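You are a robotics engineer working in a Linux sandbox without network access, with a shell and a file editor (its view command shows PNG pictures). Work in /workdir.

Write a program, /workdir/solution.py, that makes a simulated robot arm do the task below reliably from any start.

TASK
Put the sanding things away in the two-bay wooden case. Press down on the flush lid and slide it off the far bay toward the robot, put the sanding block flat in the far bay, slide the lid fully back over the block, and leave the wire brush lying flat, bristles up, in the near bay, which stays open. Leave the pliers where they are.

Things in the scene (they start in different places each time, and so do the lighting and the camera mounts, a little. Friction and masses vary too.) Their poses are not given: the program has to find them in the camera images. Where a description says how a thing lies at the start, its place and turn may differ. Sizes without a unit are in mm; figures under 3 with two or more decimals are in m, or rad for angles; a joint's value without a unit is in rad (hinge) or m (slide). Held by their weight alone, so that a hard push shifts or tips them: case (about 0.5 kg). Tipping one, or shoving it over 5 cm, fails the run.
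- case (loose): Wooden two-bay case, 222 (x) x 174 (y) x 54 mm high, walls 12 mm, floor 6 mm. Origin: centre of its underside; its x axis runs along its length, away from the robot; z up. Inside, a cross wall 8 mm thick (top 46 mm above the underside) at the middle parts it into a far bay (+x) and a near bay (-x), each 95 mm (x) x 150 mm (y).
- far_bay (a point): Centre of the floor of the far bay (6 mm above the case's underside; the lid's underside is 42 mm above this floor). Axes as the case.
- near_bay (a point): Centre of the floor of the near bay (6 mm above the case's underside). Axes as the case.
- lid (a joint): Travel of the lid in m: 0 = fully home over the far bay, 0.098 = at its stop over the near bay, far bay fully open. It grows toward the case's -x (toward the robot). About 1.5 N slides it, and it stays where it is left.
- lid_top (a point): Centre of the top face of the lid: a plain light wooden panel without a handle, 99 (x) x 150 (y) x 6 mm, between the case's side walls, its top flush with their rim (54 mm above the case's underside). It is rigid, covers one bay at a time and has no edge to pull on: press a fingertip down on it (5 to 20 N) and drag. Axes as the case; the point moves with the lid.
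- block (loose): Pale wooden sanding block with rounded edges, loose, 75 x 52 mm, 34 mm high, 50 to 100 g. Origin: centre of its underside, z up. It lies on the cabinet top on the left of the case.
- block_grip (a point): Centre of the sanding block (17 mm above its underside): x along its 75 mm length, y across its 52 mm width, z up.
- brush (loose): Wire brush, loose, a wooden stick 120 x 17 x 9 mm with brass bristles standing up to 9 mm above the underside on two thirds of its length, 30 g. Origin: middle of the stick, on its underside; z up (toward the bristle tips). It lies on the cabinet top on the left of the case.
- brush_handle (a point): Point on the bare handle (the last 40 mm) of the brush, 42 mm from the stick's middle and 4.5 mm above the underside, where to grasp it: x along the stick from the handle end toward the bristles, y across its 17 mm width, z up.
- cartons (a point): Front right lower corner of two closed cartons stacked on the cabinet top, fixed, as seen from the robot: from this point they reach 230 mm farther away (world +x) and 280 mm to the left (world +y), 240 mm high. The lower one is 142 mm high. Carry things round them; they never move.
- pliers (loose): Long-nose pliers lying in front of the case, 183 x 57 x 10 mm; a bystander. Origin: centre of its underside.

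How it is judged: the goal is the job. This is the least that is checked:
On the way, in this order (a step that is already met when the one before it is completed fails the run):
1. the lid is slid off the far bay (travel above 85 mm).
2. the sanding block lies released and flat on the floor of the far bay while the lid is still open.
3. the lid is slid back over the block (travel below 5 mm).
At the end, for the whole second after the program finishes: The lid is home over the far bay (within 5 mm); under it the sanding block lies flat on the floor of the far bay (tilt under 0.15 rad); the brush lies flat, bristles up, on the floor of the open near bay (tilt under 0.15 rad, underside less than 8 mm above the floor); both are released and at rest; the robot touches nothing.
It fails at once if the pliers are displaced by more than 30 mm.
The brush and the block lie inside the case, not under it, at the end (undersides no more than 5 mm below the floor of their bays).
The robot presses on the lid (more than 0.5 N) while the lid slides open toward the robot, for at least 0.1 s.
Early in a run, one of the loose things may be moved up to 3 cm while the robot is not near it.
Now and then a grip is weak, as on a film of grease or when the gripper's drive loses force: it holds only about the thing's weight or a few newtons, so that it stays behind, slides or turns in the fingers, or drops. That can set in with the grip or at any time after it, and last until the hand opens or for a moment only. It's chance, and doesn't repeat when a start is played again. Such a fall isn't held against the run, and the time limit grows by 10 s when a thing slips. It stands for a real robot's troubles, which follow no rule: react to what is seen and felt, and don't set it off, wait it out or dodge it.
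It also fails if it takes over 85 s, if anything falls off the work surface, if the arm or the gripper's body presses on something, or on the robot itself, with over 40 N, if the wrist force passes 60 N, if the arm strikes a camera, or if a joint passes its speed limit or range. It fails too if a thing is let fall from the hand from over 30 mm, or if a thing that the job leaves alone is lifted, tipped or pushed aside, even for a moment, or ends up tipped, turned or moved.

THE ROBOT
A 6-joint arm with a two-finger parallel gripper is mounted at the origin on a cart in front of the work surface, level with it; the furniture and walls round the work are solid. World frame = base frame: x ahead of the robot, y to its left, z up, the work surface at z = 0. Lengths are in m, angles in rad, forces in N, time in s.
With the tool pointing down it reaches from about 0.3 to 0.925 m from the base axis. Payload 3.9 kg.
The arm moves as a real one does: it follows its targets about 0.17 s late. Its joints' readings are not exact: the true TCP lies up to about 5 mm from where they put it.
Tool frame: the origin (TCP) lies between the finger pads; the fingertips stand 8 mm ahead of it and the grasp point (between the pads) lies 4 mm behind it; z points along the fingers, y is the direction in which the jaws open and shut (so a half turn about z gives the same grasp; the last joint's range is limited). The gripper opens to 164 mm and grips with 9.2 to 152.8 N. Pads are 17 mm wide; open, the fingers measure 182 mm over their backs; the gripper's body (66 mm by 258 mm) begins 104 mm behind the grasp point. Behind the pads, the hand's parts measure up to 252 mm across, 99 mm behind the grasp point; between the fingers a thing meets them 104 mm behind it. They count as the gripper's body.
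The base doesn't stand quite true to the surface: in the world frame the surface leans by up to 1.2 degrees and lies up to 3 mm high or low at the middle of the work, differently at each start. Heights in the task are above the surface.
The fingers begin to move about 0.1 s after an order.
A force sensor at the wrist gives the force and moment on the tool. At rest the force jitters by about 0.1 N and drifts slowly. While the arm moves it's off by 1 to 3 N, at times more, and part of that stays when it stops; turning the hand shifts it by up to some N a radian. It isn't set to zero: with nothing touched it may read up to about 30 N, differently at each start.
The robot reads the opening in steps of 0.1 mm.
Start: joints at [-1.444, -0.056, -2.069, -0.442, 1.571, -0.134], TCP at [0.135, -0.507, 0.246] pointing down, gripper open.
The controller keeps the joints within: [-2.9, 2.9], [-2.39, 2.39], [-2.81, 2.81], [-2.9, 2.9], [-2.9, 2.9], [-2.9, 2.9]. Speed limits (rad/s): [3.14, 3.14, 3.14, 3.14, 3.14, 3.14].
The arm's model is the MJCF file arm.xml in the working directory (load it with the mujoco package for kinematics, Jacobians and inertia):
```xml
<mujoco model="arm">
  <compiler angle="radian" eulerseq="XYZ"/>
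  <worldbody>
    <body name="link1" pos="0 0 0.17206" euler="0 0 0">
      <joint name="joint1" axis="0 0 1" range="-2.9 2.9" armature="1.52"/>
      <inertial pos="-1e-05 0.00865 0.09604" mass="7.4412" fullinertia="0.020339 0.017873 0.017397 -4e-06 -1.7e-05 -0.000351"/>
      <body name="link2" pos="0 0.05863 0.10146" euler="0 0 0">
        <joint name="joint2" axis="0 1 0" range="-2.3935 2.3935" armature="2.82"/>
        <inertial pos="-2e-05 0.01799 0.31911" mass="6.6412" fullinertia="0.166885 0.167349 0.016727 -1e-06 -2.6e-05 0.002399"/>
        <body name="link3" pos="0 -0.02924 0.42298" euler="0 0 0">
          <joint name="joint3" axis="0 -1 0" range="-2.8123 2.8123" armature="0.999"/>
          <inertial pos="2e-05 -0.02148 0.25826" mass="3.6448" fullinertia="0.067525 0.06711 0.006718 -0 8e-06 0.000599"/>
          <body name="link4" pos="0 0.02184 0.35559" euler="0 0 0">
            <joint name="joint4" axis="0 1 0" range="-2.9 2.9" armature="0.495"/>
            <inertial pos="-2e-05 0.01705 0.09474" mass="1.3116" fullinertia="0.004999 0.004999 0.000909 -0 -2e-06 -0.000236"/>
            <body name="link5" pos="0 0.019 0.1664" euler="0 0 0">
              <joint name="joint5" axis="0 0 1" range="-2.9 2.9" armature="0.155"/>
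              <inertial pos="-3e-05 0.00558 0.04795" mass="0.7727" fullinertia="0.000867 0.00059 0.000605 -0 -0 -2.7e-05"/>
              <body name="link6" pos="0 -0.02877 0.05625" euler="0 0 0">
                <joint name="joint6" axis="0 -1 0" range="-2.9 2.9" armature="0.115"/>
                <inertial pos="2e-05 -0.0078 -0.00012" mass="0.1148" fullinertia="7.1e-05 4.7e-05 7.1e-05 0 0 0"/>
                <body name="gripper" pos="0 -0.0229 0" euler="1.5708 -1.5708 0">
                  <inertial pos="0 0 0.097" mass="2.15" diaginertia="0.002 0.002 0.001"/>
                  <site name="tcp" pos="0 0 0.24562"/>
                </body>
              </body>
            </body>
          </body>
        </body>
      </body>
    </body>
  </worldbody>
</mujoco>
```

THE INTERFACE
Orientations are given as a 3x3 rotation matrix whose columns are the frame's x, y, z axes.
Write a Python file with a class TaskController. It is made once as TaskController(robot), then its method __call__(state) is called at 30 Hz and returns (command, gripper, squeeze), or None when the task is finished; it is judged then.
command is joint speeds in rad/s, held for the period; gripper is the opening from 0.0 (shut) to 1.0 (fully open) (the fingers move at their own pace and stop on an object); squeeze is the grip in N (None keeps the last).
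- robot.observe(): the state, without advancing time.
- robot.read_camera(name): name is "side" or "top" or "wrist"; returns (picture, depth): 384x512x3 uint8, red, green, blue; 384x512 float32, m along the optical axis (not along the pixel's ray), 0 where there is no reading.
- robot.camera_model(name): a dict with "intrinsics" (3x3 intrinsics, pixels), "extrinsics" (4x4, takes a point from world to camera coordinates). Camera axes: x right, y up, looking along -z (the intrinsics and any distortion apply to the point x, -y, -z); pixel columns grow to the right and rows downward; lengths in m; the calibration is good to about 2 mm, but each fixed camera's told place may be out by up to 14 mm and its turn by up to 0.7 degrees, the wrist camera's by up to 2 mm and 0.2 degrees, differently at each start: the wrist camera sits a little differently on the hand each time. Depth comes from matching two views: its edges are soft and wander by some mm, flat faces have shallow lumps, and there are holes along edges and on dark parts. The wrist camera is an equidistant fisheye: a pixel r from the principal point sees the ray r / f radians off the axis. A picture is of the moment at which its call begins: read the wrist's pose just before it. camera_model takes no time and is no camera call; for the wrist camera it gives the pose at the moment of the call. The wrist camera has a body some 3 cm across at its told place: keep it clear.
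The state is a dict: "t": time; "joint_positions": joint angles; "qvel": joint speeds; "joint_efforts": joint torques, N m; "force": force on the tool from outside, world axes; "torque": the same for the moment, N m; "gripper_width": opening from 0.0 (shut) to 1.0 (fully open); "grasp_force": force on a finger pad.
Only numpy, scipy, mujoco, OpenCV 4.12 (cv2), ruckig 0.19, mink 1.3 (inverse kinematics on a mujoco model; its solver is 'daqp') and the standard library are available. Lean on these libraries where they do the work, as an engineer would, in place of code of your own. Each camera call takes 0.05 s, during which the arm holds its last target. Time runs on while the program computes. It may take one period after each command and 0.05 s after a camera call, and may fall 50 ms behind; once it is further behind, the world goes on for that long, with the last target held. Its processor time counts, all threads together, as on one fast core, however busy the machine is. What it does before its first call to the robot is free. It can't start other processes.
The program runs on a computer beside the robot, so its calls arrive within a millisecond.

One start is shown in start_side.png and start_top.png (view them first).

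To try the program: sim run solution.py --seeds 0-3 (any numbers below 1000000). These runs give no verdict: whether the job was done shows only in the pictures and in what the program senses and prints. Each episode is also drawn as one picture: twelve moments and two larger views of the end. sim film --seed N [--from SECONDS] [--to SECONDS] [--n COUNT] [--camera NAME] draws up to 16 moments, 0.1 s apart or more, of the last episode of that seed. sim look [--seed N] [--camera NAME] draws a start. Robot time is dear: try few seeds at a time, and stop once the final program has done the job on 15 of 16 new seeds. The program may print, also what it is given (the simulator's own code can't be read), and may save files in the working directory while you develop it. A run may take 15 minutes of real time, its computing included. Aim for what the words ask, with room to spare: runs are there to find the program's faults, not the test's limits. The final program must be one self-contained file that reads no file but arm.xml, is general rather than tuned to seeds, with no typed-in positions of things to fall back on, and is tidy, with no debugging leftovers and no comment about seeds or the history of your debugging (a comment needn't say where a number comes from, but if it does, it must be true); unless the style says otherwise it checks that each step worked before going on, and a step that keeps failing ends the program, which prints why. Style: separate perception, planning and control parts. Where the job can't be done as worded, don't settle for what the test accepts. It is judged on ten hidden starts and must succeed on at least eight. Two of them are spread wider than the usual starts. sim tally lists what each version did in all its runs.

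View /workdir/start_side.png

View /workdir/start_top.png

```bash
cd /workdir; ls -la; sim --help; sim run --help; sim look --help; sim film --help; nproc; python -V
```

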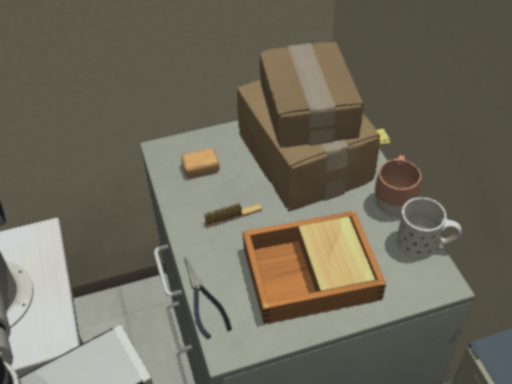

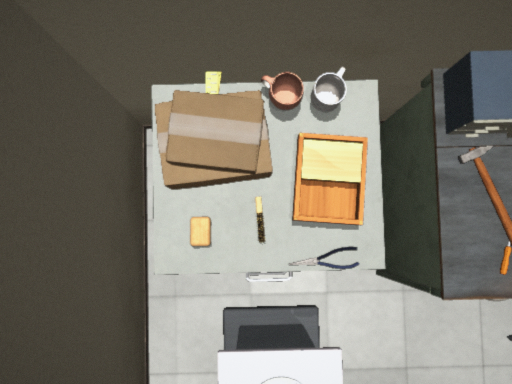

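```text
total 476
drwxr-xr-x  3 agent agent   4096 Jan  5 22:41 .
drwxr-xr-x 23 root  root    4096 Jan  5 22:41 ..
-rw-r--r--  1 agent agent   2095 Jan  1  1970 arm.xml
drwxr-xr-x  2 agent agent   4096 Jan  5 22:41 pics
-rw-r--r--  1 agent agent 184100 Jan  1  1970 start_side.png
-rw-r--r--  1 agent agent 284666 Jan  1  1970 start_top.png
usage: sim [-h] {run,look,film,tally} ...

positional arguments:
  {run,look,film,tally}

options:
  -h, --help            show this help message and exit
usage: sim run [-h] [--seeds SEEDS] [--film] program

positional arguments:
  program

options:
  -h, --help     show this help message and exit
  --seeds SEEDS
  --film
usage: sim look [-h] [--seed SEED] [--camera CAMERA]

options:
  -h, --help       show this help message and exit
  --seed SEED
  --camera CAMERA
usage: sim film [-h] [--seed SEED] [--from START] [--to STOP] [--n N]
                [--camera CAMERA]

options:
  -h, --help       show this help message and exit
  --seed SEED
  --from START
  --to STOP
  --n N
  --camera CAMERA
4
Python 3.13.15
```

```bash
cd /workdir; for s in 0 1 2 3 4 5 6 7 8 9 10 11; do sim look --seed $s --camera top; done; ls pics; sim tally
```

```text
picture: /workdir/pics/look_1.png
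picture: /workdir/pics/look_2.png
picture: /workdir/pics/look_3.png
picture: /workdir/pics/look_4.png
picture: /workdir/pics/look_5.png
picture: /workdir/pics/look_6.png
picture: /workdir/pics/look_7.png
picture: /workdir/pics/look_8.png
picture: /workdir/pics/look_9.png
picture: /workdir/pics/look_10.png
picture: /workdir/pics/look_11.png
picture: /workdir/pics/look_12.png
look_1.png
look_10.png
look_11.png
look_12.png
look_2.png
look_3.png
look_4.png
look_5.png
look_6.png
look_7.png
look_8.png
look_9.png
no runs yet
```

```bash
cd /workdir; python -c "
import cv2,numpy as np
im=[cv2.imread(f'pics/look_{i}.png') for i in range(1,13)]
print(im[0].shape)
im=[cv2.resize(i,(512,384))[20:320,100:440] for i in im]
cv2.imwrite('pics/m.png',np.vstack([np.hstack(im[i*4:i*4+4]) for i in range(3)]))"
```

View /workdir/pics/m.png

```text
(384, 512, 3)
```

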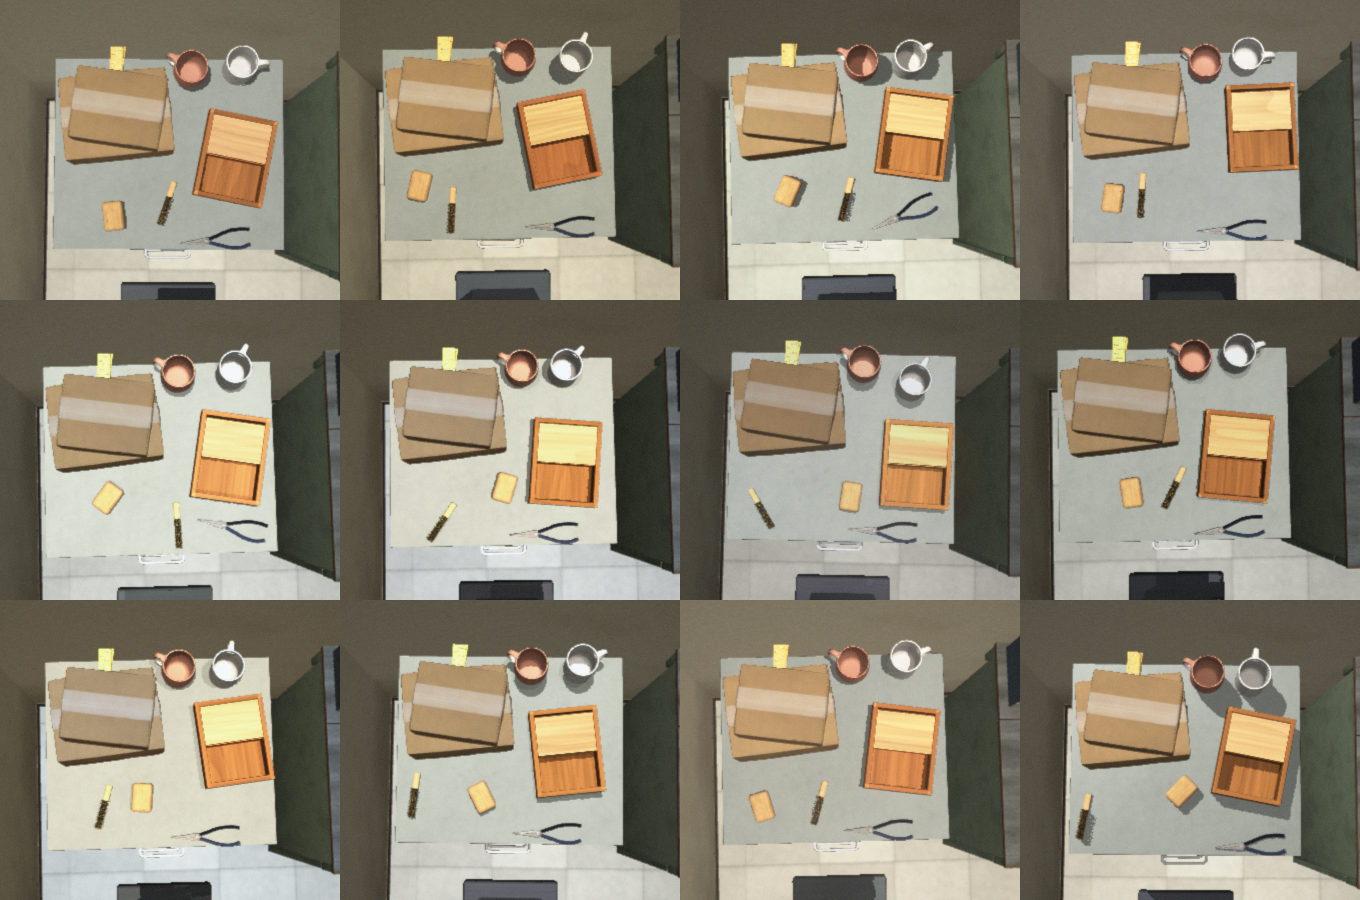

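```bash
cd /workdir; mkdir -p dev data; cat > dev/probe0.py <<'E'
import numpy as np, pickle
class TaskController:
    def __init__(s, robot): s.r=robot
    def __call__(s, st):
        d={'st':st}
        for n in ('top','side','wrist'):
            m=s.r.camera_model(n); d[n]=(m,)+tuple(s.r.read_camera(n)); print(n,m)
        print(st)
        pickle.dump(d,open('data/p0.pkl','wb'))
        return None
E
sim tally; sim run dev/probe0.py --seeds 11; ls data pics
```

```text
no runs yet
seed 11: ran (1.45 s)
  peaks (forces smoothed over 0.04 s; joint_speed as a share of its limit): {'wrist_N': 0.05, 'joint_speed': 0.0}
  printed:
    top {'intrinsics': array([[528.21394207,   0.        , 252.24070862],
           [  0.        , 528.21394207, 195.30170071],
           [  0.        ,   0.        ,   1.        ]]), 'extrinsics': array([[ 0.0117821 , -0.99990744,  0.00680434,  0.04567076],
           [ 0.99714616,  0.01225649,  0.07449375, -0.53683018],
           [-0.07457025,  0.00590722,  0.99719827, -1.33062642],
           [ 0.        ,  0.        ,  0.        ,  1.        ]])}
    side {'intrinsics': array([[674.97608234,   0.        , 258.64605387],
           [  0.        , 674.97608234, 181.59708248],
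           [  0.        ,   0.        ,   1.        ]]), 'extrinsics': array([[ 0.96272804, -0.26957724,  0.02197341, -0.49260538],
           [ 0.18023143,  0.69997937,  0.69104668, -0.19771383],
           [-0.20167139, -0.66132971,  0.72247606, -1.23051099],
           [ 0.        ,  0.        ,  0.        ,  1.        ]])}
    wrist {'intrinsics': array([[310.24764358,   0.        , 250.22346711],
           [  0.        , 310.24764358, 195.98992399],
           [  0.        ,   0.        ,   1.        ]]), 'extrinsics': array([[-9.66196169e-01, -2.57807986e-01,  7.68451606e-05,
            -1.41287531e-02],
           [ 2.52665021e-01, -9.46980852e-01, -1.98463227e-01,
            -4.88059316e-01],
           [ 5.12381757e-02, -1.91734993e-01,  9.80108332e-01,
            -5.81529897e-01],
           [ 0.00000000e+00,  0.00000000e+00,  0.00000000e+00,
             1.00000000e+00]])}
    {'t': 0.0, 'joint_positions': array([-1.44418172, -0.05623479, -2.06955471, -0.44141059,  1.57081252,
           -0.13418353]), 'qvel': array([ 0.00090498, -0.00107518, -0.00160252, -0.00113327, -0.00032388,
           -0.00075796]), 'joint_efforts': array([-1.07394389e-01, -3.17578077e+01,  2.93779844e+01, -7.74103013e+00,
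           -1.77915730e-02, -1.20343959e-02]), 'force': array([-9.95255674,  6.29965563, -7.53106802]), 'torque': array([ 0.04945034,  0.00033289, -0.06152247]), 'grasp_force': 0.0, 'gripper_width': 0.9999878093380471}
1 run
data:
p0.pkl

pics:
look_1.png
look_10.png
look_11.png
look_12.png
look_2.png
look_3.png
look_4.png
look_5.png
look_6.png
look_7.png
look_8.png
look_9.png
m.png
```

```bash
cd /workdir; cat > dev/v0.py <<'E'
import numpy as np,pickle,cv2,mujoco
np.set_printoptions(precision=4,suppress=True)
d=pickle.load(open('data/p0.pkl','rb'))
m=mujoco.MjModel.from_xml_path('arm.xml');D=mujoco.MjData(m);D.qpos[:]=d['st']['joint_positions'];mujoco.mj_forward(m,D)
T=np.eye(4);T[:3,:3]=D.site_xmat[0].reshape(3,3);T[:3,3]=D.site_xpos[0];print(T)
print(np.linalg.inv(T)@np.linalg.inv(d['wrist'][0]['extrinsics']))
out=[]
for n in('top','side'):
    M,im,z=d[n];K=M['intrinsics'];C=np.linalg.inv(M['extrinsics']);print(n,C[:3,3])
    v,u=np.mgrid[:384,:512]
    P=np.stack([(u-K[0,2])/K[0,0]*z,-(v-K[1,2])/K[1,1]*z,-z],-1)@C[:3,:3].T+C[:3,3]
    h=cv2.applyColorMap(np.clip((P[...,2]+.02)/.12*255,0,255).astype('u1'),cv2.COLORMAP_TURBO);h[z==0]=0
    out.append(np.hstack([im,h]))
    if n=='top':
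      for p in[(470,200),(440,200),(480,100),(210,130),(165,170),(265,170),(160,270),(378,272),(378,90),(285,90),(335,72),(270,330),(50,200),(120,200),(250,30)]:print(p,P[p[1],p[0]])
cv2.imwrite('pics/m.png',cv2.resize(np.vstack(out),None,fx=1.6,fy=1.6))
E
python dev/v0.py
```

View /workdir/pics/m.png

```text
[[ 0.2578 -0.9662 -0.0001  0.1353]
 [-0.9662 -0.2578  0.0011 -0.5069]
 [-0.0011 -0.0002 -1.      0.246 ]
 [ 0.      0.      0.      1.    ]]
[[-0.      0.9803  0.1974  0.0689]
 [ 1.      0.0001 -0.0002  0.0141]
 [-0.0002  0.1974 -0.9803 -0.2272]
 [ 0.      0.      0.      1.    ]]
top [0.4355 0.0601 1.3666]
(470, 200) [ 0.5308 -0.5047  0.0229]
(440, 200) [ 0.5299 -0.4281  0.0219]
(480, 100) [ 0.7452 -0.4587  0.1964]
(210, 130) [0.6609 0.1466 0.2349]
(165, 170) [0.5843 0.2576 0.1376]
(265, 170) [0.5865 0.0238 0.1432]
(160, 270) [0.3429 0.286  0.0019]
(378, 272) [0.4355 0.0601 1.3666]
(378, 90) [ 0.8248 -0.2803 -0.0157]
(285, 90) [ 0.8166 -0.0309  0.0014]
(335, 72) [ 0.8453 -0.1516  0.0694]
(270, 330) [ 0.0947 -0.021  -0.5647]
(50, 200) [0.5033 0.4774 0.2586]
(120, 200) [ 0.5416  0.4731 -0.3232]
(250, 30) [0.8647 0.0625 0.2853]
side [ 0.2617 -0.8082  1.0365]
```

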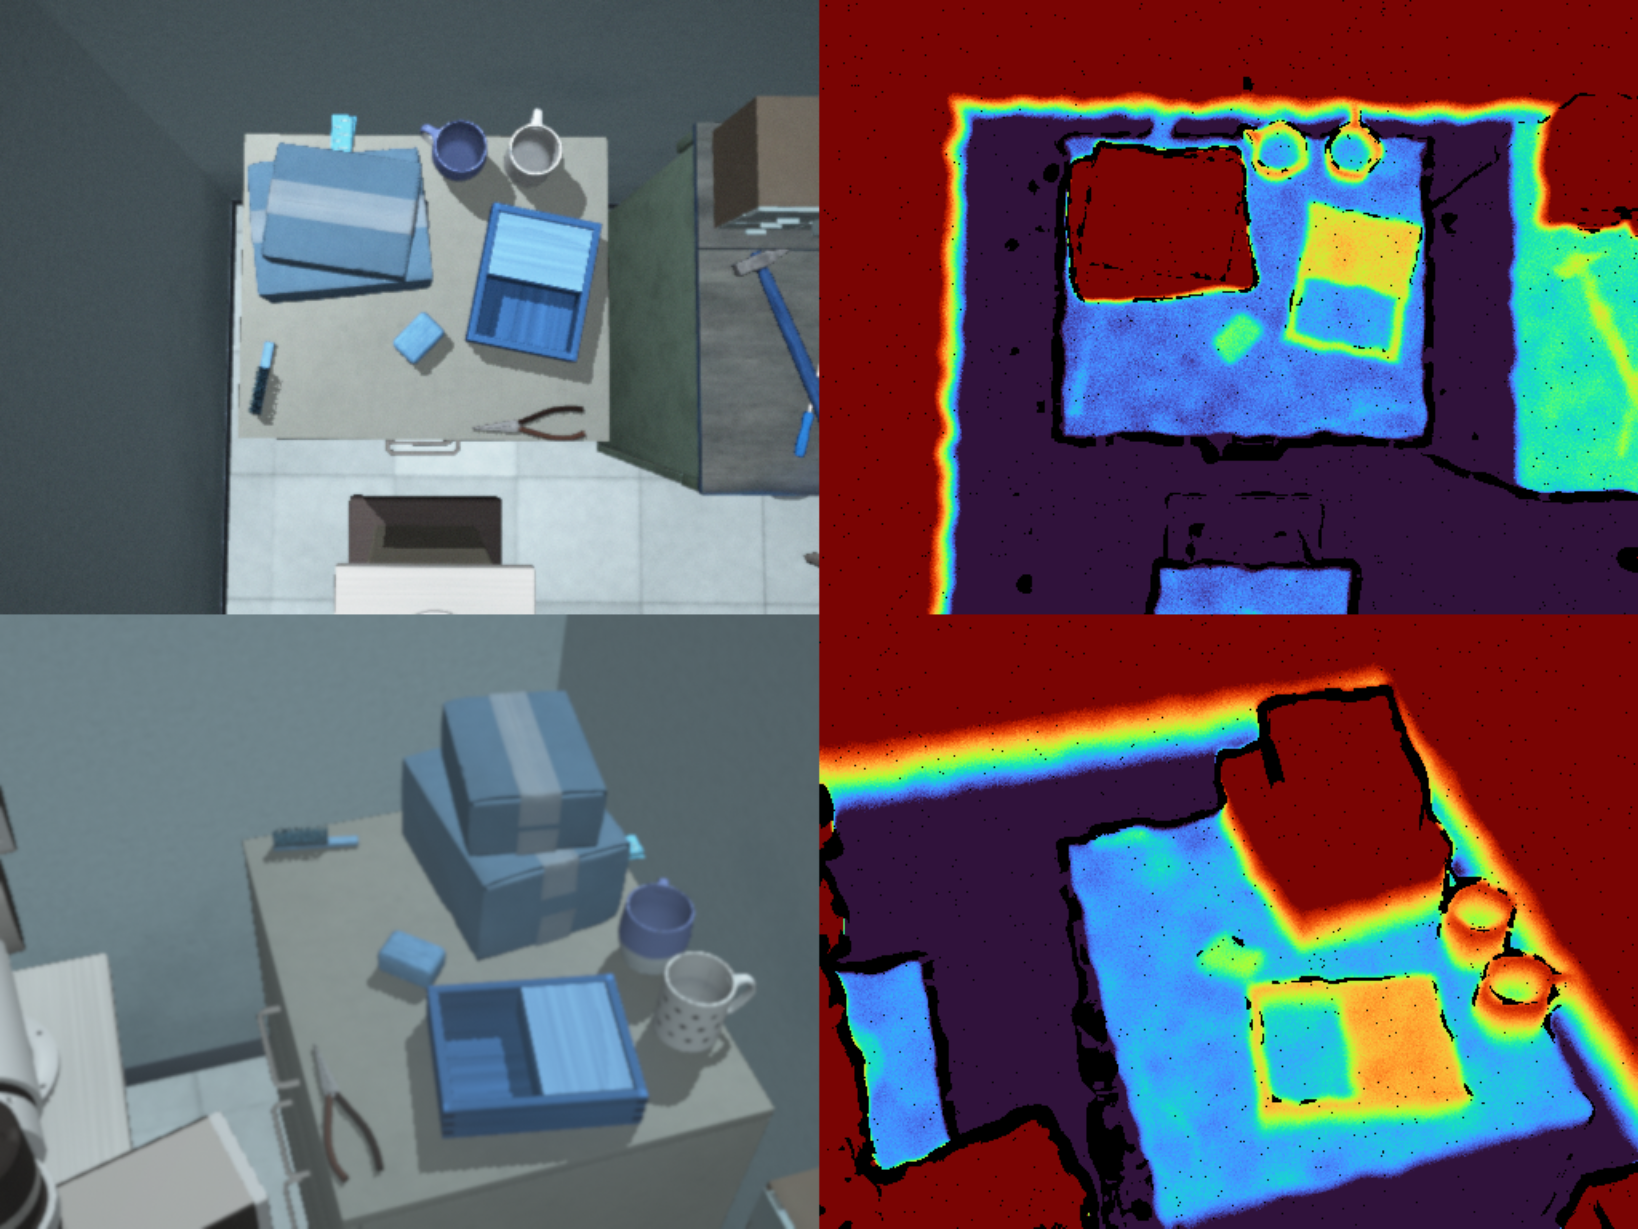

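```bash
cd /workdir; cat > dev/probe1.py <<'E'
import numpy as np, pickle, mujoco, mink, ruckig, time
from scipy.spatial.transform import Rotation as Rot
DT=1/30
def rot(yaw): 
    c,s=np.cos(yaw),np.sin(yaw); return np.array([[c,s,0],[s,-c,0],[0,0,-1.]])
class TaskController:
    def __init__(s, robot):
        s.r=robot; s.m=mujoco.MjModel.from_xml_path('arm.xml'); s.c=mink.Configuration(s.m); s.c2=mink.Configuration(s.m)
        s.task=mink.FrameTask('tcp','site',1.,1.); s.g=s.run(); s.w=1.; s.log=[]; s.pics={}
    def fk(s,q):
        s.c2.update(q); return s.c2.get_transform_frame_to_world('tcp','site').as_matrix()
    def step(s,p):
        s.p=np.array(p); q0=s.c.q.copy()
        s.task.set_target(mink.SE3.from_rotation_and_translation(mink.SO3.from_matrix(rot(p[3])),s.p[:3]))
        for _ in range(2): s.c.integrate_inplace(mink.solve_ik(s.c,[s.task],DT,'daqp',damping=1e-8),DT)
        return (s.c.q-q0)/DT
    def move(s,p,v=.35):
        o=ruckig.Ruckig(4);i=ruckig.InputParameter(4);t=ruckig.Trajectory(4)
        i.current_position=list(s.p);i.target_position=list(p);i.max_velocity=[v]*3+[1.5];i.max_acceleration=[1.]*3+[4];i.max_jerk=[6]*3+[25];i.synchronization=ruckig.Synchronization.Phase
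        o.calculate(i,t)
        for k in range(1,int(t.duration/DT)+2): yield s.step(t.at_time(min(k*DT,t.duration))[0])
    def wait(s,T):
        for _ in range(int(T/DT)): yield s.step(s.p)
    def snap(s,k,n='wrist'):
        m=s.r.camera_model(n); s.pics[k]=(m,)+tuple(s.r.read_camera(n))+(s.fk(s.st['joint_positions']),)
        print(k,s.st['t'],np.round(s.st['joint_positions']-s.c.q,4))
    def run(s):
        s.c.update(s.st['joint_positions']);T=s.fk(s.c.q);s.p=np.r_[T[:3,3],np.arctan2(T[1,0],T[0,0])]
        for k,p in [('a',[.48,0,.3,0]),('b',[.38,.24,.12,0]),('c',[.42,.03,.14,0]),('d',[.55,-.18,.15,-.2])]:
            yield from s.move(p); yield from s.wait(.6); s.snap(k); s.snap(k+'s','side')
        s.w=0.
        yield from s.move([.65,-.175,.075,-.2]); yield from s.wait(1.); s.snap('e'); s.snap('es','side')
        f0=s.st['force'].copy()
        while s.st['force'][2]-f0[2]<3 and s.p[2]>.045: yield s.step(s.p-[0,0,.008*DT,0])
        yield from s.wait(.7)
        for k in range(75):
            e=s.st['force'][2]-f0[2]-9
            v=.04*(k>15)
            yield s.step(s.p+np.array([-v*np.cos(-.2),-v*np.sin(-.2),np.clip(e*.0001,-.004,.004),0])*DT)
        yield from s.wait(.5)
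        yield from s.move(s.p+[0,0,.1,0]); yield from s.wait(.5); s.snap('f'); s.snap('fs','side')
        pickle.dump((s.pics,np.array(s.log)),open('data/p1.pkl','wb'))
    def __call__(s, st):
        s.st=st; v=next(s.g,None)
        if v is None: return None
        s.log.append(np.r_[st['t'],s.p,s.fk(st['joint_positions'])[:3,3],st['force'],st['gripper_width'],st['grasp_force']])
        return v,s.w,20
E
sim run dev/probe1.py --seeds 11
cat > dev/v1.py <<'E'
import numpy as np,pickle,cv2
np.set_printoptions(precision=4,suppress=True,linewidth=200,threshold=100000)
P,L=pickle.load(open('data/p1.pkl','rb'))
out=[]
for n in 'abcdef':
    M,im,z,T=P[n];K=M['intrinsics'];C=np.linalg.inv(M['extrinsics'])
    v,u=np.mgrid[:384,:512];a=(u-K[0,2])/K[0,0];b=(v-K[1,2])/K[1,1];r=np.hypot(a,b);k=np.tan(r)/r
    W=np.stack([a*k*z,-b*k*z,-z],-1)@C[:3,:3].T+C[:3,3]
    h=cv2.applyColorMap(np.clip((W[...,2]+.01)/.08*255,0,255).astype('u1'),cv2.COLORMAP_TURBO);h[z==0]=0
    out.append(np.hstack([im[...,::-1],h,P[n+'s'][1][...,::-1]]))
cv2.imwrite('pics/m.png',np.vstack(out[:3]));cv2.imwrite('pics/m2.png',np.vstack(out[3:]))
print(L[-290::3])
E
python dev/v1.py
```

View /workdir/pics/m.png

View /workdir/pics/m2.png

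```text
seed 11: ran (18.17 s)
  peaks (forces smoothed over 0.04 s; joint_speed as a share of its limit): {'wrist_N': 11.28, 'joint_speed': 0.34}
  printed:
    a 2.5667 [-0.0003 -0.0002  0.0005 -0.0003  0.     -0.    ]
    as 2.5667 [-0.0003 -0.0002  0.0005 -0.0003  0.     -0.    ]
    b 4.5 [-0.0002 -0.0002  0.0007 -0.0004  0.     -0.0001]
    bs 4.5 [-0.0002 -0.0002  0.0007 -0.0004  0.     -0.0001]
    c 6.3333 [ 0.0002 -0.0001  0.0005 -0.0004 -0.0001  0.    ]
    cs 6.3333 [ 0.0002 -0.0001  0.0005 -0.0004 -0.0001  0.    ]
    d 8.1667 [ 0.0002 -0.0002  0.0006 -0.0004  0.     -0.    ]
    ds 8.1667 [ 0.0002 -0.0002  0.0006 -0.0004  0.     -0.    ]
    e 10.1 [-0.     -0.0001  0.0006 -0.0004  0.     -0.    ]
    es 10.1 [-0.     -0.0001  0.0006 -0.0004  0.     -0.    ]
    f 16.7667 [ 0.      0.0002  0.0003 -0.0005 -0.0001  0.    ]
    fs 16.7667 [ 0.      0.0002  0.0003 -0.0005 -0.0001  0.    ]
seed 11 drawn, picture: /workdir/pics/film_2_11.png
1 run
[[  6.9      0.4724  -0.0546   0.144   -0.0806   0.4392   0.       0.142   -9.4356   6.8772  -6.2881   1.       0.    ]
 [  7.       0.494   -0.0896   0.1457  -0.1139   0.4563  -0.0263   0.1437 -10.0733   7.985   -7.5758   1.       0.    ]
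 [  7.1      0.5151  -0.1236   0.1473  -0.1463   0.4766  -0.0582   0.1455 -11.297    6.391   -6.3999   1.       0.    ]
 [  7.2      0.5324  -0.1516   0.1486  -0.173    0.4976  -0.0921   0.1472  -9.2155   5.1268  -7.2167   1.       0.    ]
 [  7.3      0.5438  -0.17     0.1495  -0.1904   0.5173  -0.1244   0.1487  -9.4045   3.1153  -8.3789   1.       0.    ]
 [  7.4      0.549   -0.1784   0.1499  -0.1985   0.533   -0.1506   0.1498  -9.4843   5.111   -9.0844   1.       0.    ]
 [  7.5      0.55    -0.18     0.15    -0.2      0.5432  -0.1681   0.1504  -9.9667   5.2018  -7.72     1.       0.    ]
 [  7.6      0.55    -0.18     0.15    -0.2      0.548   -0.1765   0.1505  -9.4444   4.9395  -7.6772   1.       0.    ]
 [  7.7      0.55    -0.18     0.15    -0.2      0.5497  -0.1792   0.1505  -9.7458   6.1541  -7.0349   1.       0.    ]
 [  7.8      0.55    -0.18     0.15    -0.2      0.5502  -0.1798   0.1505  -9.7133   6.3411  -7.2346   1.       0.    ]
 [  7.9      0.55    -0.18     0.15    -0.2      0.5504  -0.1799   0.1505  -9.9809   6.2512  -7.5389   1.       0.    ]
 [  8.       0.55    -0.18     0.15    -0.2      0.5504  -0.18     0.1505  -9.8711   6.3983  -7.2951   1.       0.    ]
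 [  8.1      0.55    -0.18     0.15    -0.2      0.5504  -0.18     0.1505  -9.8338   6.4095  -7.4338   1.       0.    ]
 [  8.3      0.5503  -0.18     0.1498  -0.2      0.5504  -0.1802   0.1505  -9.8967   6.3417  -7.439    1.       0.    ]
 [  8.4      0.5546  -0.1798   0.1465  -0.2      0.5505  -0.1802   0.1504  -9.9804   6.3578  -7.2657   0.9898   0.    ]
 [  8.5      0.568   -0.1791   0.1365  -0.2      0.5516  -0.1805   0.1491 -10.9192   6.019   -7.4938   0.9161   0.    ]
 [  8.6      0.5894  -0.178    0.1204  -0.2      0.5587  -0.1805   0.1445 -12.1543   5.0922  -6.4029   0.8275   0.    ]
 [  8.7      0.6135  -0.1768   0.1023  -0.2      0.5732  -0.18     0.134  -10.907    6.2913  -5.8409   0.7368   0.    ]
 [  8.8      0.6343  -0.1758   0.0868  -0.2      0.5936  -0.1791   0.1187 -10.1704   4.4887  -5.314    0.6461   0.    ]
 [  8.9      0.6463  -0.1752   0.0777  -0.2      0.6153  -0.178    0.102   -9.1033   5.4367  -7.2849   0.5548   0.    ]
 [  9.       0.6498  -0.175    0.0751  -0.2      0.6331  -0.1768   0.0877  -7.4669   5.8228  -8.4965   0.4641   0.    ]
 [  9.1      0.65    -0.175    0.075   -0.2      0.6435  -0.176    0.0792  -8.5101   5.0922  -9.2323   0.3735   0.    ]
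 [  9.2      0.65    -0.175    0.075   -0.2      0.6481  -0.1757   0.0763  -8.8783   5.5241  -7.2121   0.2828   0.    ]
 [  9.3      0.65    -0.175    0.075   -0.2      0.6497  -0.1755   0.0758  -9.8337   6.5273  -7.4775   0.1921   0.    ]
 [  9.4      0.65    -0.175    0.075   -0.2      0.6503  -0.1754   0.0758  -9.67     6.5338  -7.4497   0.1008   0.    ]
 [  9.5      0.65    -0.175    0.075   -0.2      0.6504  -0.1753   0.0757  -9.6323   6.3153  -7.5448   0.0203   0.    ]
 [  9.6      0.65    -0.175    0.075   -0.2      0.6505  -0.1753   0.0756  -9.8544   6.5343  -7.3325   0.0027   0.    ]
 [  9.7      0.65    -0.175    0.075   -0.2      0.6504  -0.1752   0.0755  -9.8834   6.2058  -7.3646   0.0027   0.    ]
 [  9.8      0.65    -0.175    0.075   -0.2      0.6504  -0.1752   0.0755  -9.959    6.3623  -7.3      0.0027   0.    ]
 [  9.9      0.65    -0.175    0.075   -0.2      0.6505  -0.1752   0.0755  -9.9088   6.3236  -7.3714   0.0027   0.    ]
 [ 10.       0.65    -0.175    0.075   -0.2      0.6505  -0.1752   0.0755  -9.9048   6.45    -7.351    0.0027   0.    ]
 [ 10.1      0.65    -0.175    0.0747  -0.2      0.6505  -0.1752   0.0754  -9.8953   6.4848  -7.3024   0.0027   0.    ]
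 [ 10.3      0.65    -0.175    0.0739  -0.2      0.6505  -0.1752   0.0754  -9.8443   6.2631  -7.2324   0.0027   0.    ]
 [ 10.4      0.65    -0.175    0.0731  -0.2      0.6507  -0.1753   0.0751  -9.8309   6.3377  -7.1929   0.0027   0.    ]
 [ 10.5      0.65    -0.175    0.0723  -0.2      0.6509  -0.1753   0.0746  -9.6303   6.5414  -7.4952   0.0027   0.    ]
 [ 10.6      0.65    -0.175    0.0715  -0.2      0.6512  -0.1754   0.0741  -9.8174   6.2573  -7.3638   0.0027   0.    ]
 [ 10.7      0.65    -0.175    0.0707  -0.2      0.6511  -0.1754   0.0732  -9.9968   6.4959  -7.1457   0.0027   0.    ]
 [ 10.8      0.65    -0.175    0.0699  -0.2      0.6509  -0.1753   0.0722  -9.9989   6.3497  -7.4932   0.0027   0.    ]
 [ 10.9      0.65    -0.175    0.0691  -0.2      0.6507  -0.1753   0.0713  -9.8931   6.6813  -7.6397   0.0027   0.    ]
 [ 11.       0.65    -0.175    0.0683  -0.2      0.6506  -0.1752   0.0704  -9.6453   6.5363  -7.4211   0.0027   0.    ]
 [ 11.1      0.65    -0.175    0.0675  -0.2      0.6506  -0.1752   0.0695 -10.0011   6.1648  -7.4654   0.0027   0.    ]
 [ 11.2      0.65    -0.175    0.0667  -0.2      0.6505  -0.1752   0.0687  -9.9068   6.2778  -7.4145   0.0027   0.    ]
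 [ 11.3      0.65    -0.175    0.0659  -0.2      0.6505  -0.1752   0.0679  -9.5099   6.3011  -7.4977   0.0027   0.    ]
 [ 11.4      0.65    -0.175    0.0651  -0.2      0.6505  -0.1752   0.0671  -9.9533   6.1624  -7.3974   0.0027   0.    ]
 [ 11.5      0.65    -0.175    0.0643  -0.2      0.6505  -0.1752   0.0663  -9.9321   6.4538  -7.436    0.0027   0.    ]
 [ 11.6      0.65    -0.175    0.0635  -0.2      0.6505  -0.1752   0.0655  -9.7639   6.2957  -7.6238   0.0027   0.    ]
 [ 11.7      0.65    -0.175    0.0627  -0.2      0.6505  -0.1752   0.0647 -10.3592   6.6642  -5.2802   0.0027   1.5103]
 [ 11.8      0.65    -0.175    0.0627  -0.2      0.6511  -0.1753   0.0646 -10.8027   7.7727   0.3594   0.0027   3.8382]
 [ 11.9      0.65    -0.175    0.0627  -0.2      0.6515  -0.1754   0.0646 -11.0524   8.0758   1.854    0.0027   4.5806]
 [ 12.       0.65    -0.175    0.0627  -0.2      0.6516  -0.1754   0.0646 -10.9648   8.1618   2.1794   0.0027   4.7212]
 [ 12.1      0.65    -0.175    0.0627  -0.2      0.6516  -0.1754   0.0646 -11.2134   8.1531   2.156    0.0027   4.7395]
 [ 12.2      0.65    -0.175    0.0627  -0.2      0.6516  -0.1754   0.0646 -10.9899   8.0914   2.1612   0.0027   4.7422]
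 [ 12.3      0.65    -0.175    0.0627  -0.2      0.6516  -0.1754   0.0646 -11.1392   8.0951   2.068    0.0027   4.7427]
 [ 12.4      0.65    -0.175    0.0627  -0.2      0.6516  -0.1754   0.0646 -10.9655   8.0347   2.0927   0.0027   4.7423]
 [ 12.5      0.65    -0.175    0.0627  -0.2      0.6516  -0.1754   0.0646 -10.9833   8.0845   2.0283   0.0027   4.7396]
 [ 12.6      0.65    -0.175    0.0627  -0.2      0.6516  -0.1754   0.0646 -11.0838   8.0478   2.161    0.0027   4.7396]
 [ 12.7      0.65    -0.175    0.0627  -0.2      0.6516  -0.1754   0.0646 -11.0009   7.9922   2.1465   0.0027   4.7392]
 [ 12.8      0.65    -0.175    0.0627  -0.2      0.6516  -0.1754   0.0646 -11.0106   7.9657   2.0371   0.0027   4.7391]
 [ 12.9      0.65    -0.175    0.0628  -0.2      0.6516  -0.1754   0.0646 -11.0101   8.0832   2.1195   0.0027   4.7383]
 [ 13.       0.6474  -0.1745   0.0628  -0.2      0.6516  -0.1754   0.0646 -11.0716   8.0425   2.1396   0.0027   4.7386]
 [ 13.1      0.6435  -0.1737   0.0628  -0.2      0.6514  -0.1753   0.0646  -7.8504   5.3366   3.5509   0.0027   5.2471]
 [ 13.2      0.6395  -0.1729   0.0628  -0.2      0.6489  -0.1748   0.0645  -8.4769   3.6802   3.6835   0.0027   5.4817]
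 [ 13.3      0.6356  -0.1721   0.0628  -0.2      0.6453  -0.1741   0.0645  -8.9575   3.2386   3.3844   0.0027   5.3515]
 [ 13.4      0.6317  -0.1713   0.0628  -0.2      0.6415  -0.1734   0.0645  -8.6916   3.531    2.7994   0.0027   5.1927]
 [ 13.5      0.6278  -0.1705   0.0628  -0.2      0.6375  -0.1727   0.0644  -8.8739   2.7976   3.3943   0.0027   5.048 ]
 [ 13.6      0.6239  -0.1697   0.0629  -0.2      0.6335  -0.1719   0.0644  -9.4772   3.1568   2.4087   0.0027   4.9108]
 [ 13.7      0.6199  -0.1689   0.0629  -0.2      0.6296  -0.1711   0.0644  -9.2248   2.993    2.3939   0.0027   4.774 ]
 [ 13.8      0.616   -0.1681   0.0629  -0.2      0.6256  -0.1704   0.0643  -9.398    3.3844   2.2503   0.0027   4.6446]
 [ 13.9      0.6121  -0.1673   0.0629  -0.2      0.6216  -0.1696   0.0643  -8.0986   2.9523   1.4187   0.0027   4.5187]
 [ 14.       0.6082  -0.1665   0.0629  -0.2      0.6177  -0.1689   0.0642  -8.4327   2.7329   1.81     0.0027   4.3987]
 [ 14.1      0.6043  -0.1657   0.0629  -0.2      0.6137  -0.1681   0.0642  -9.6712   2.957    1.2401   0.0027   4.2849]
 [ 14.2      0.6003  -0.1649   0.0629  -0.2      0.6097  -0.1673   0.0641  -8.9886   1.8157   0.6304   0.0027   4.1668]
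 [ 14.3      0.5964  -0.1641   0.0628  -0.2      0.6058  -0.1665   0.0641  -8.7689   3.365    0.8831   0.0027   4.1208]
 [ 14.4      0.5925  -0.1633   0.0628  -0.2      0.6018  -0.1657   0.064   -8.7748   3.007    0.7214   0.0027   4.0407]
 [ 14.5      0.5886  -0.1626   0.0628  -0.2      0.5979  -0.1649   0.064   -8.5826   2.624    0.4401   0.0027   3.966 ]
 [ 14.6      0.5847  -0.1618   0.0628  -0.2      0.5939  -0.1641   0.064   -8.287    3.2098   0.4596   0.0027   3.8922]
 [ 14.7      0.5807  -0.161    0.0628  -0.2      0.59    -0.1633   0.0639  -9.3081   4.3933   0.855    0.0027   3.8168]
 [ 14.8      0.5768  -0.1602   0.0628  -0.2      0.586   -0.1624   0.0639  -8.8142   3.567    0.0771   0.0027   3.7386]
 [ 14.9      0.5729  -0.1594   0.0628  -0.2      0.5821  -0.1616   0.0638  -8.8372   4.3757   0.0982   0.0027   3.6659]
 [ 15.       0.5729  -0.1594   0.0628  -0.2      0.5782  -0.1609   0.0638  -9.2193   3.0613  -0.108    0.0027   3.6799]
 [ 15.1      0.5729  -0.1594   0.0628  -0.2      0.5757  -0.1603   0.0638  -8.937    3.5518   0.2384   0.0027   3.6654]
 [ 15.2      0.5729  -0.1594   0.0628  -0.2      0.5748  -0.1602   0.0638  -9.2172   3.2944  -0.1921   0.0027   3.6278]
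 [ 15.3      0.5729  -0.1594   0.0628  -0.2      0.5746  -0.1601   0.0637  -8.9068   3.121   -0.0065   0.0027   3.6355]
 [ 15.4      0.5729  -0.1594   0.0628  -0.2      0.5745  -0.1601   0.0637  -8.8259   3.1254  -0.1186   0.0027   3.645 ]
 [ 15.5      0.5729  -0.1594   0.0638  -0.2      0.5745  -0.1601   0.0637  -8.896    3.1813  -0.0428   0.0027   3.6376]
 [ 15.6      0.5729  -0.1594   0.0707  -0.2      0.5744  -0.16     0.0638  -8.1549   4.8519  -5.1852   0.0027   0.9774]
 [ 15.7      0.5729  -0.1594   0.0872  -0.2      0.5728  -0.1588   0.065   -9.3462   6.303   -8.4762   0.0027   0.    ]
 [ 15.8      0.5729  -0.1594   0.1102  -0.2      0.5718  -0.1584   0.0733  -9.6262   5.8023  -8.8514   0.0027   0.    ]
 [ 15.9      0.5729  -0.1594   0.1339  -0.2      0.5722  -0.1587   0.0902 -11.0417   5.7365  -8.9989   0.0027   0.    ]
 [ 16.       0.5729  -0.1594   0.1522  -0.2      0.5726  -0.1589   0.1121  -7.4471   6.2747  -8.6577   0.0027   0.    ]
 [ 16.1      0.5729  -0.1594   0.161   -0.2      0.5731  -0.1591   0.1338  -9.3519   8.0655  -6.925    0.0027   0.    ]
 [ 16.2      0.5729  -0.1594   0.1627  -0.2      0.5733  -0.1591   0.1501 -10.0341   6.509   -4.9056   0.0027   0.    ]
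 [ 16.3      0.5729  -0.1594   0.1628  -0.2      0.5731  -0.1591   0.1585  -9.8041   5.5467  -5.5525   0.0027   0.    ]
 [ 16.4      0.5729  -0.1594   0.1628  -0.2      0.5729  -0.1591   0.1613  -9.541    6.6111  -7.2842   0.0027   0.    ]
 [ 16.5      0.5729  -0.1594   0.1628  -0.2      0.5729  -0.1592   0.1621  -9.9739   6.2188  -7.3825   0.0027   0.    ]
 [ 16.6      0.5729  -0.1594   0.1628  -0.2      0.573   -0.1594   0.1625  -9.8244   6.316   -7.4771   0.0027   0.    ]
 [ 16.7      0.5729  -0.1594   0.1628  -0.2      0.5731  -0.1594   0.1628  -9.9423   6.4339  -7.4015   0.0027   0.    ]]
```

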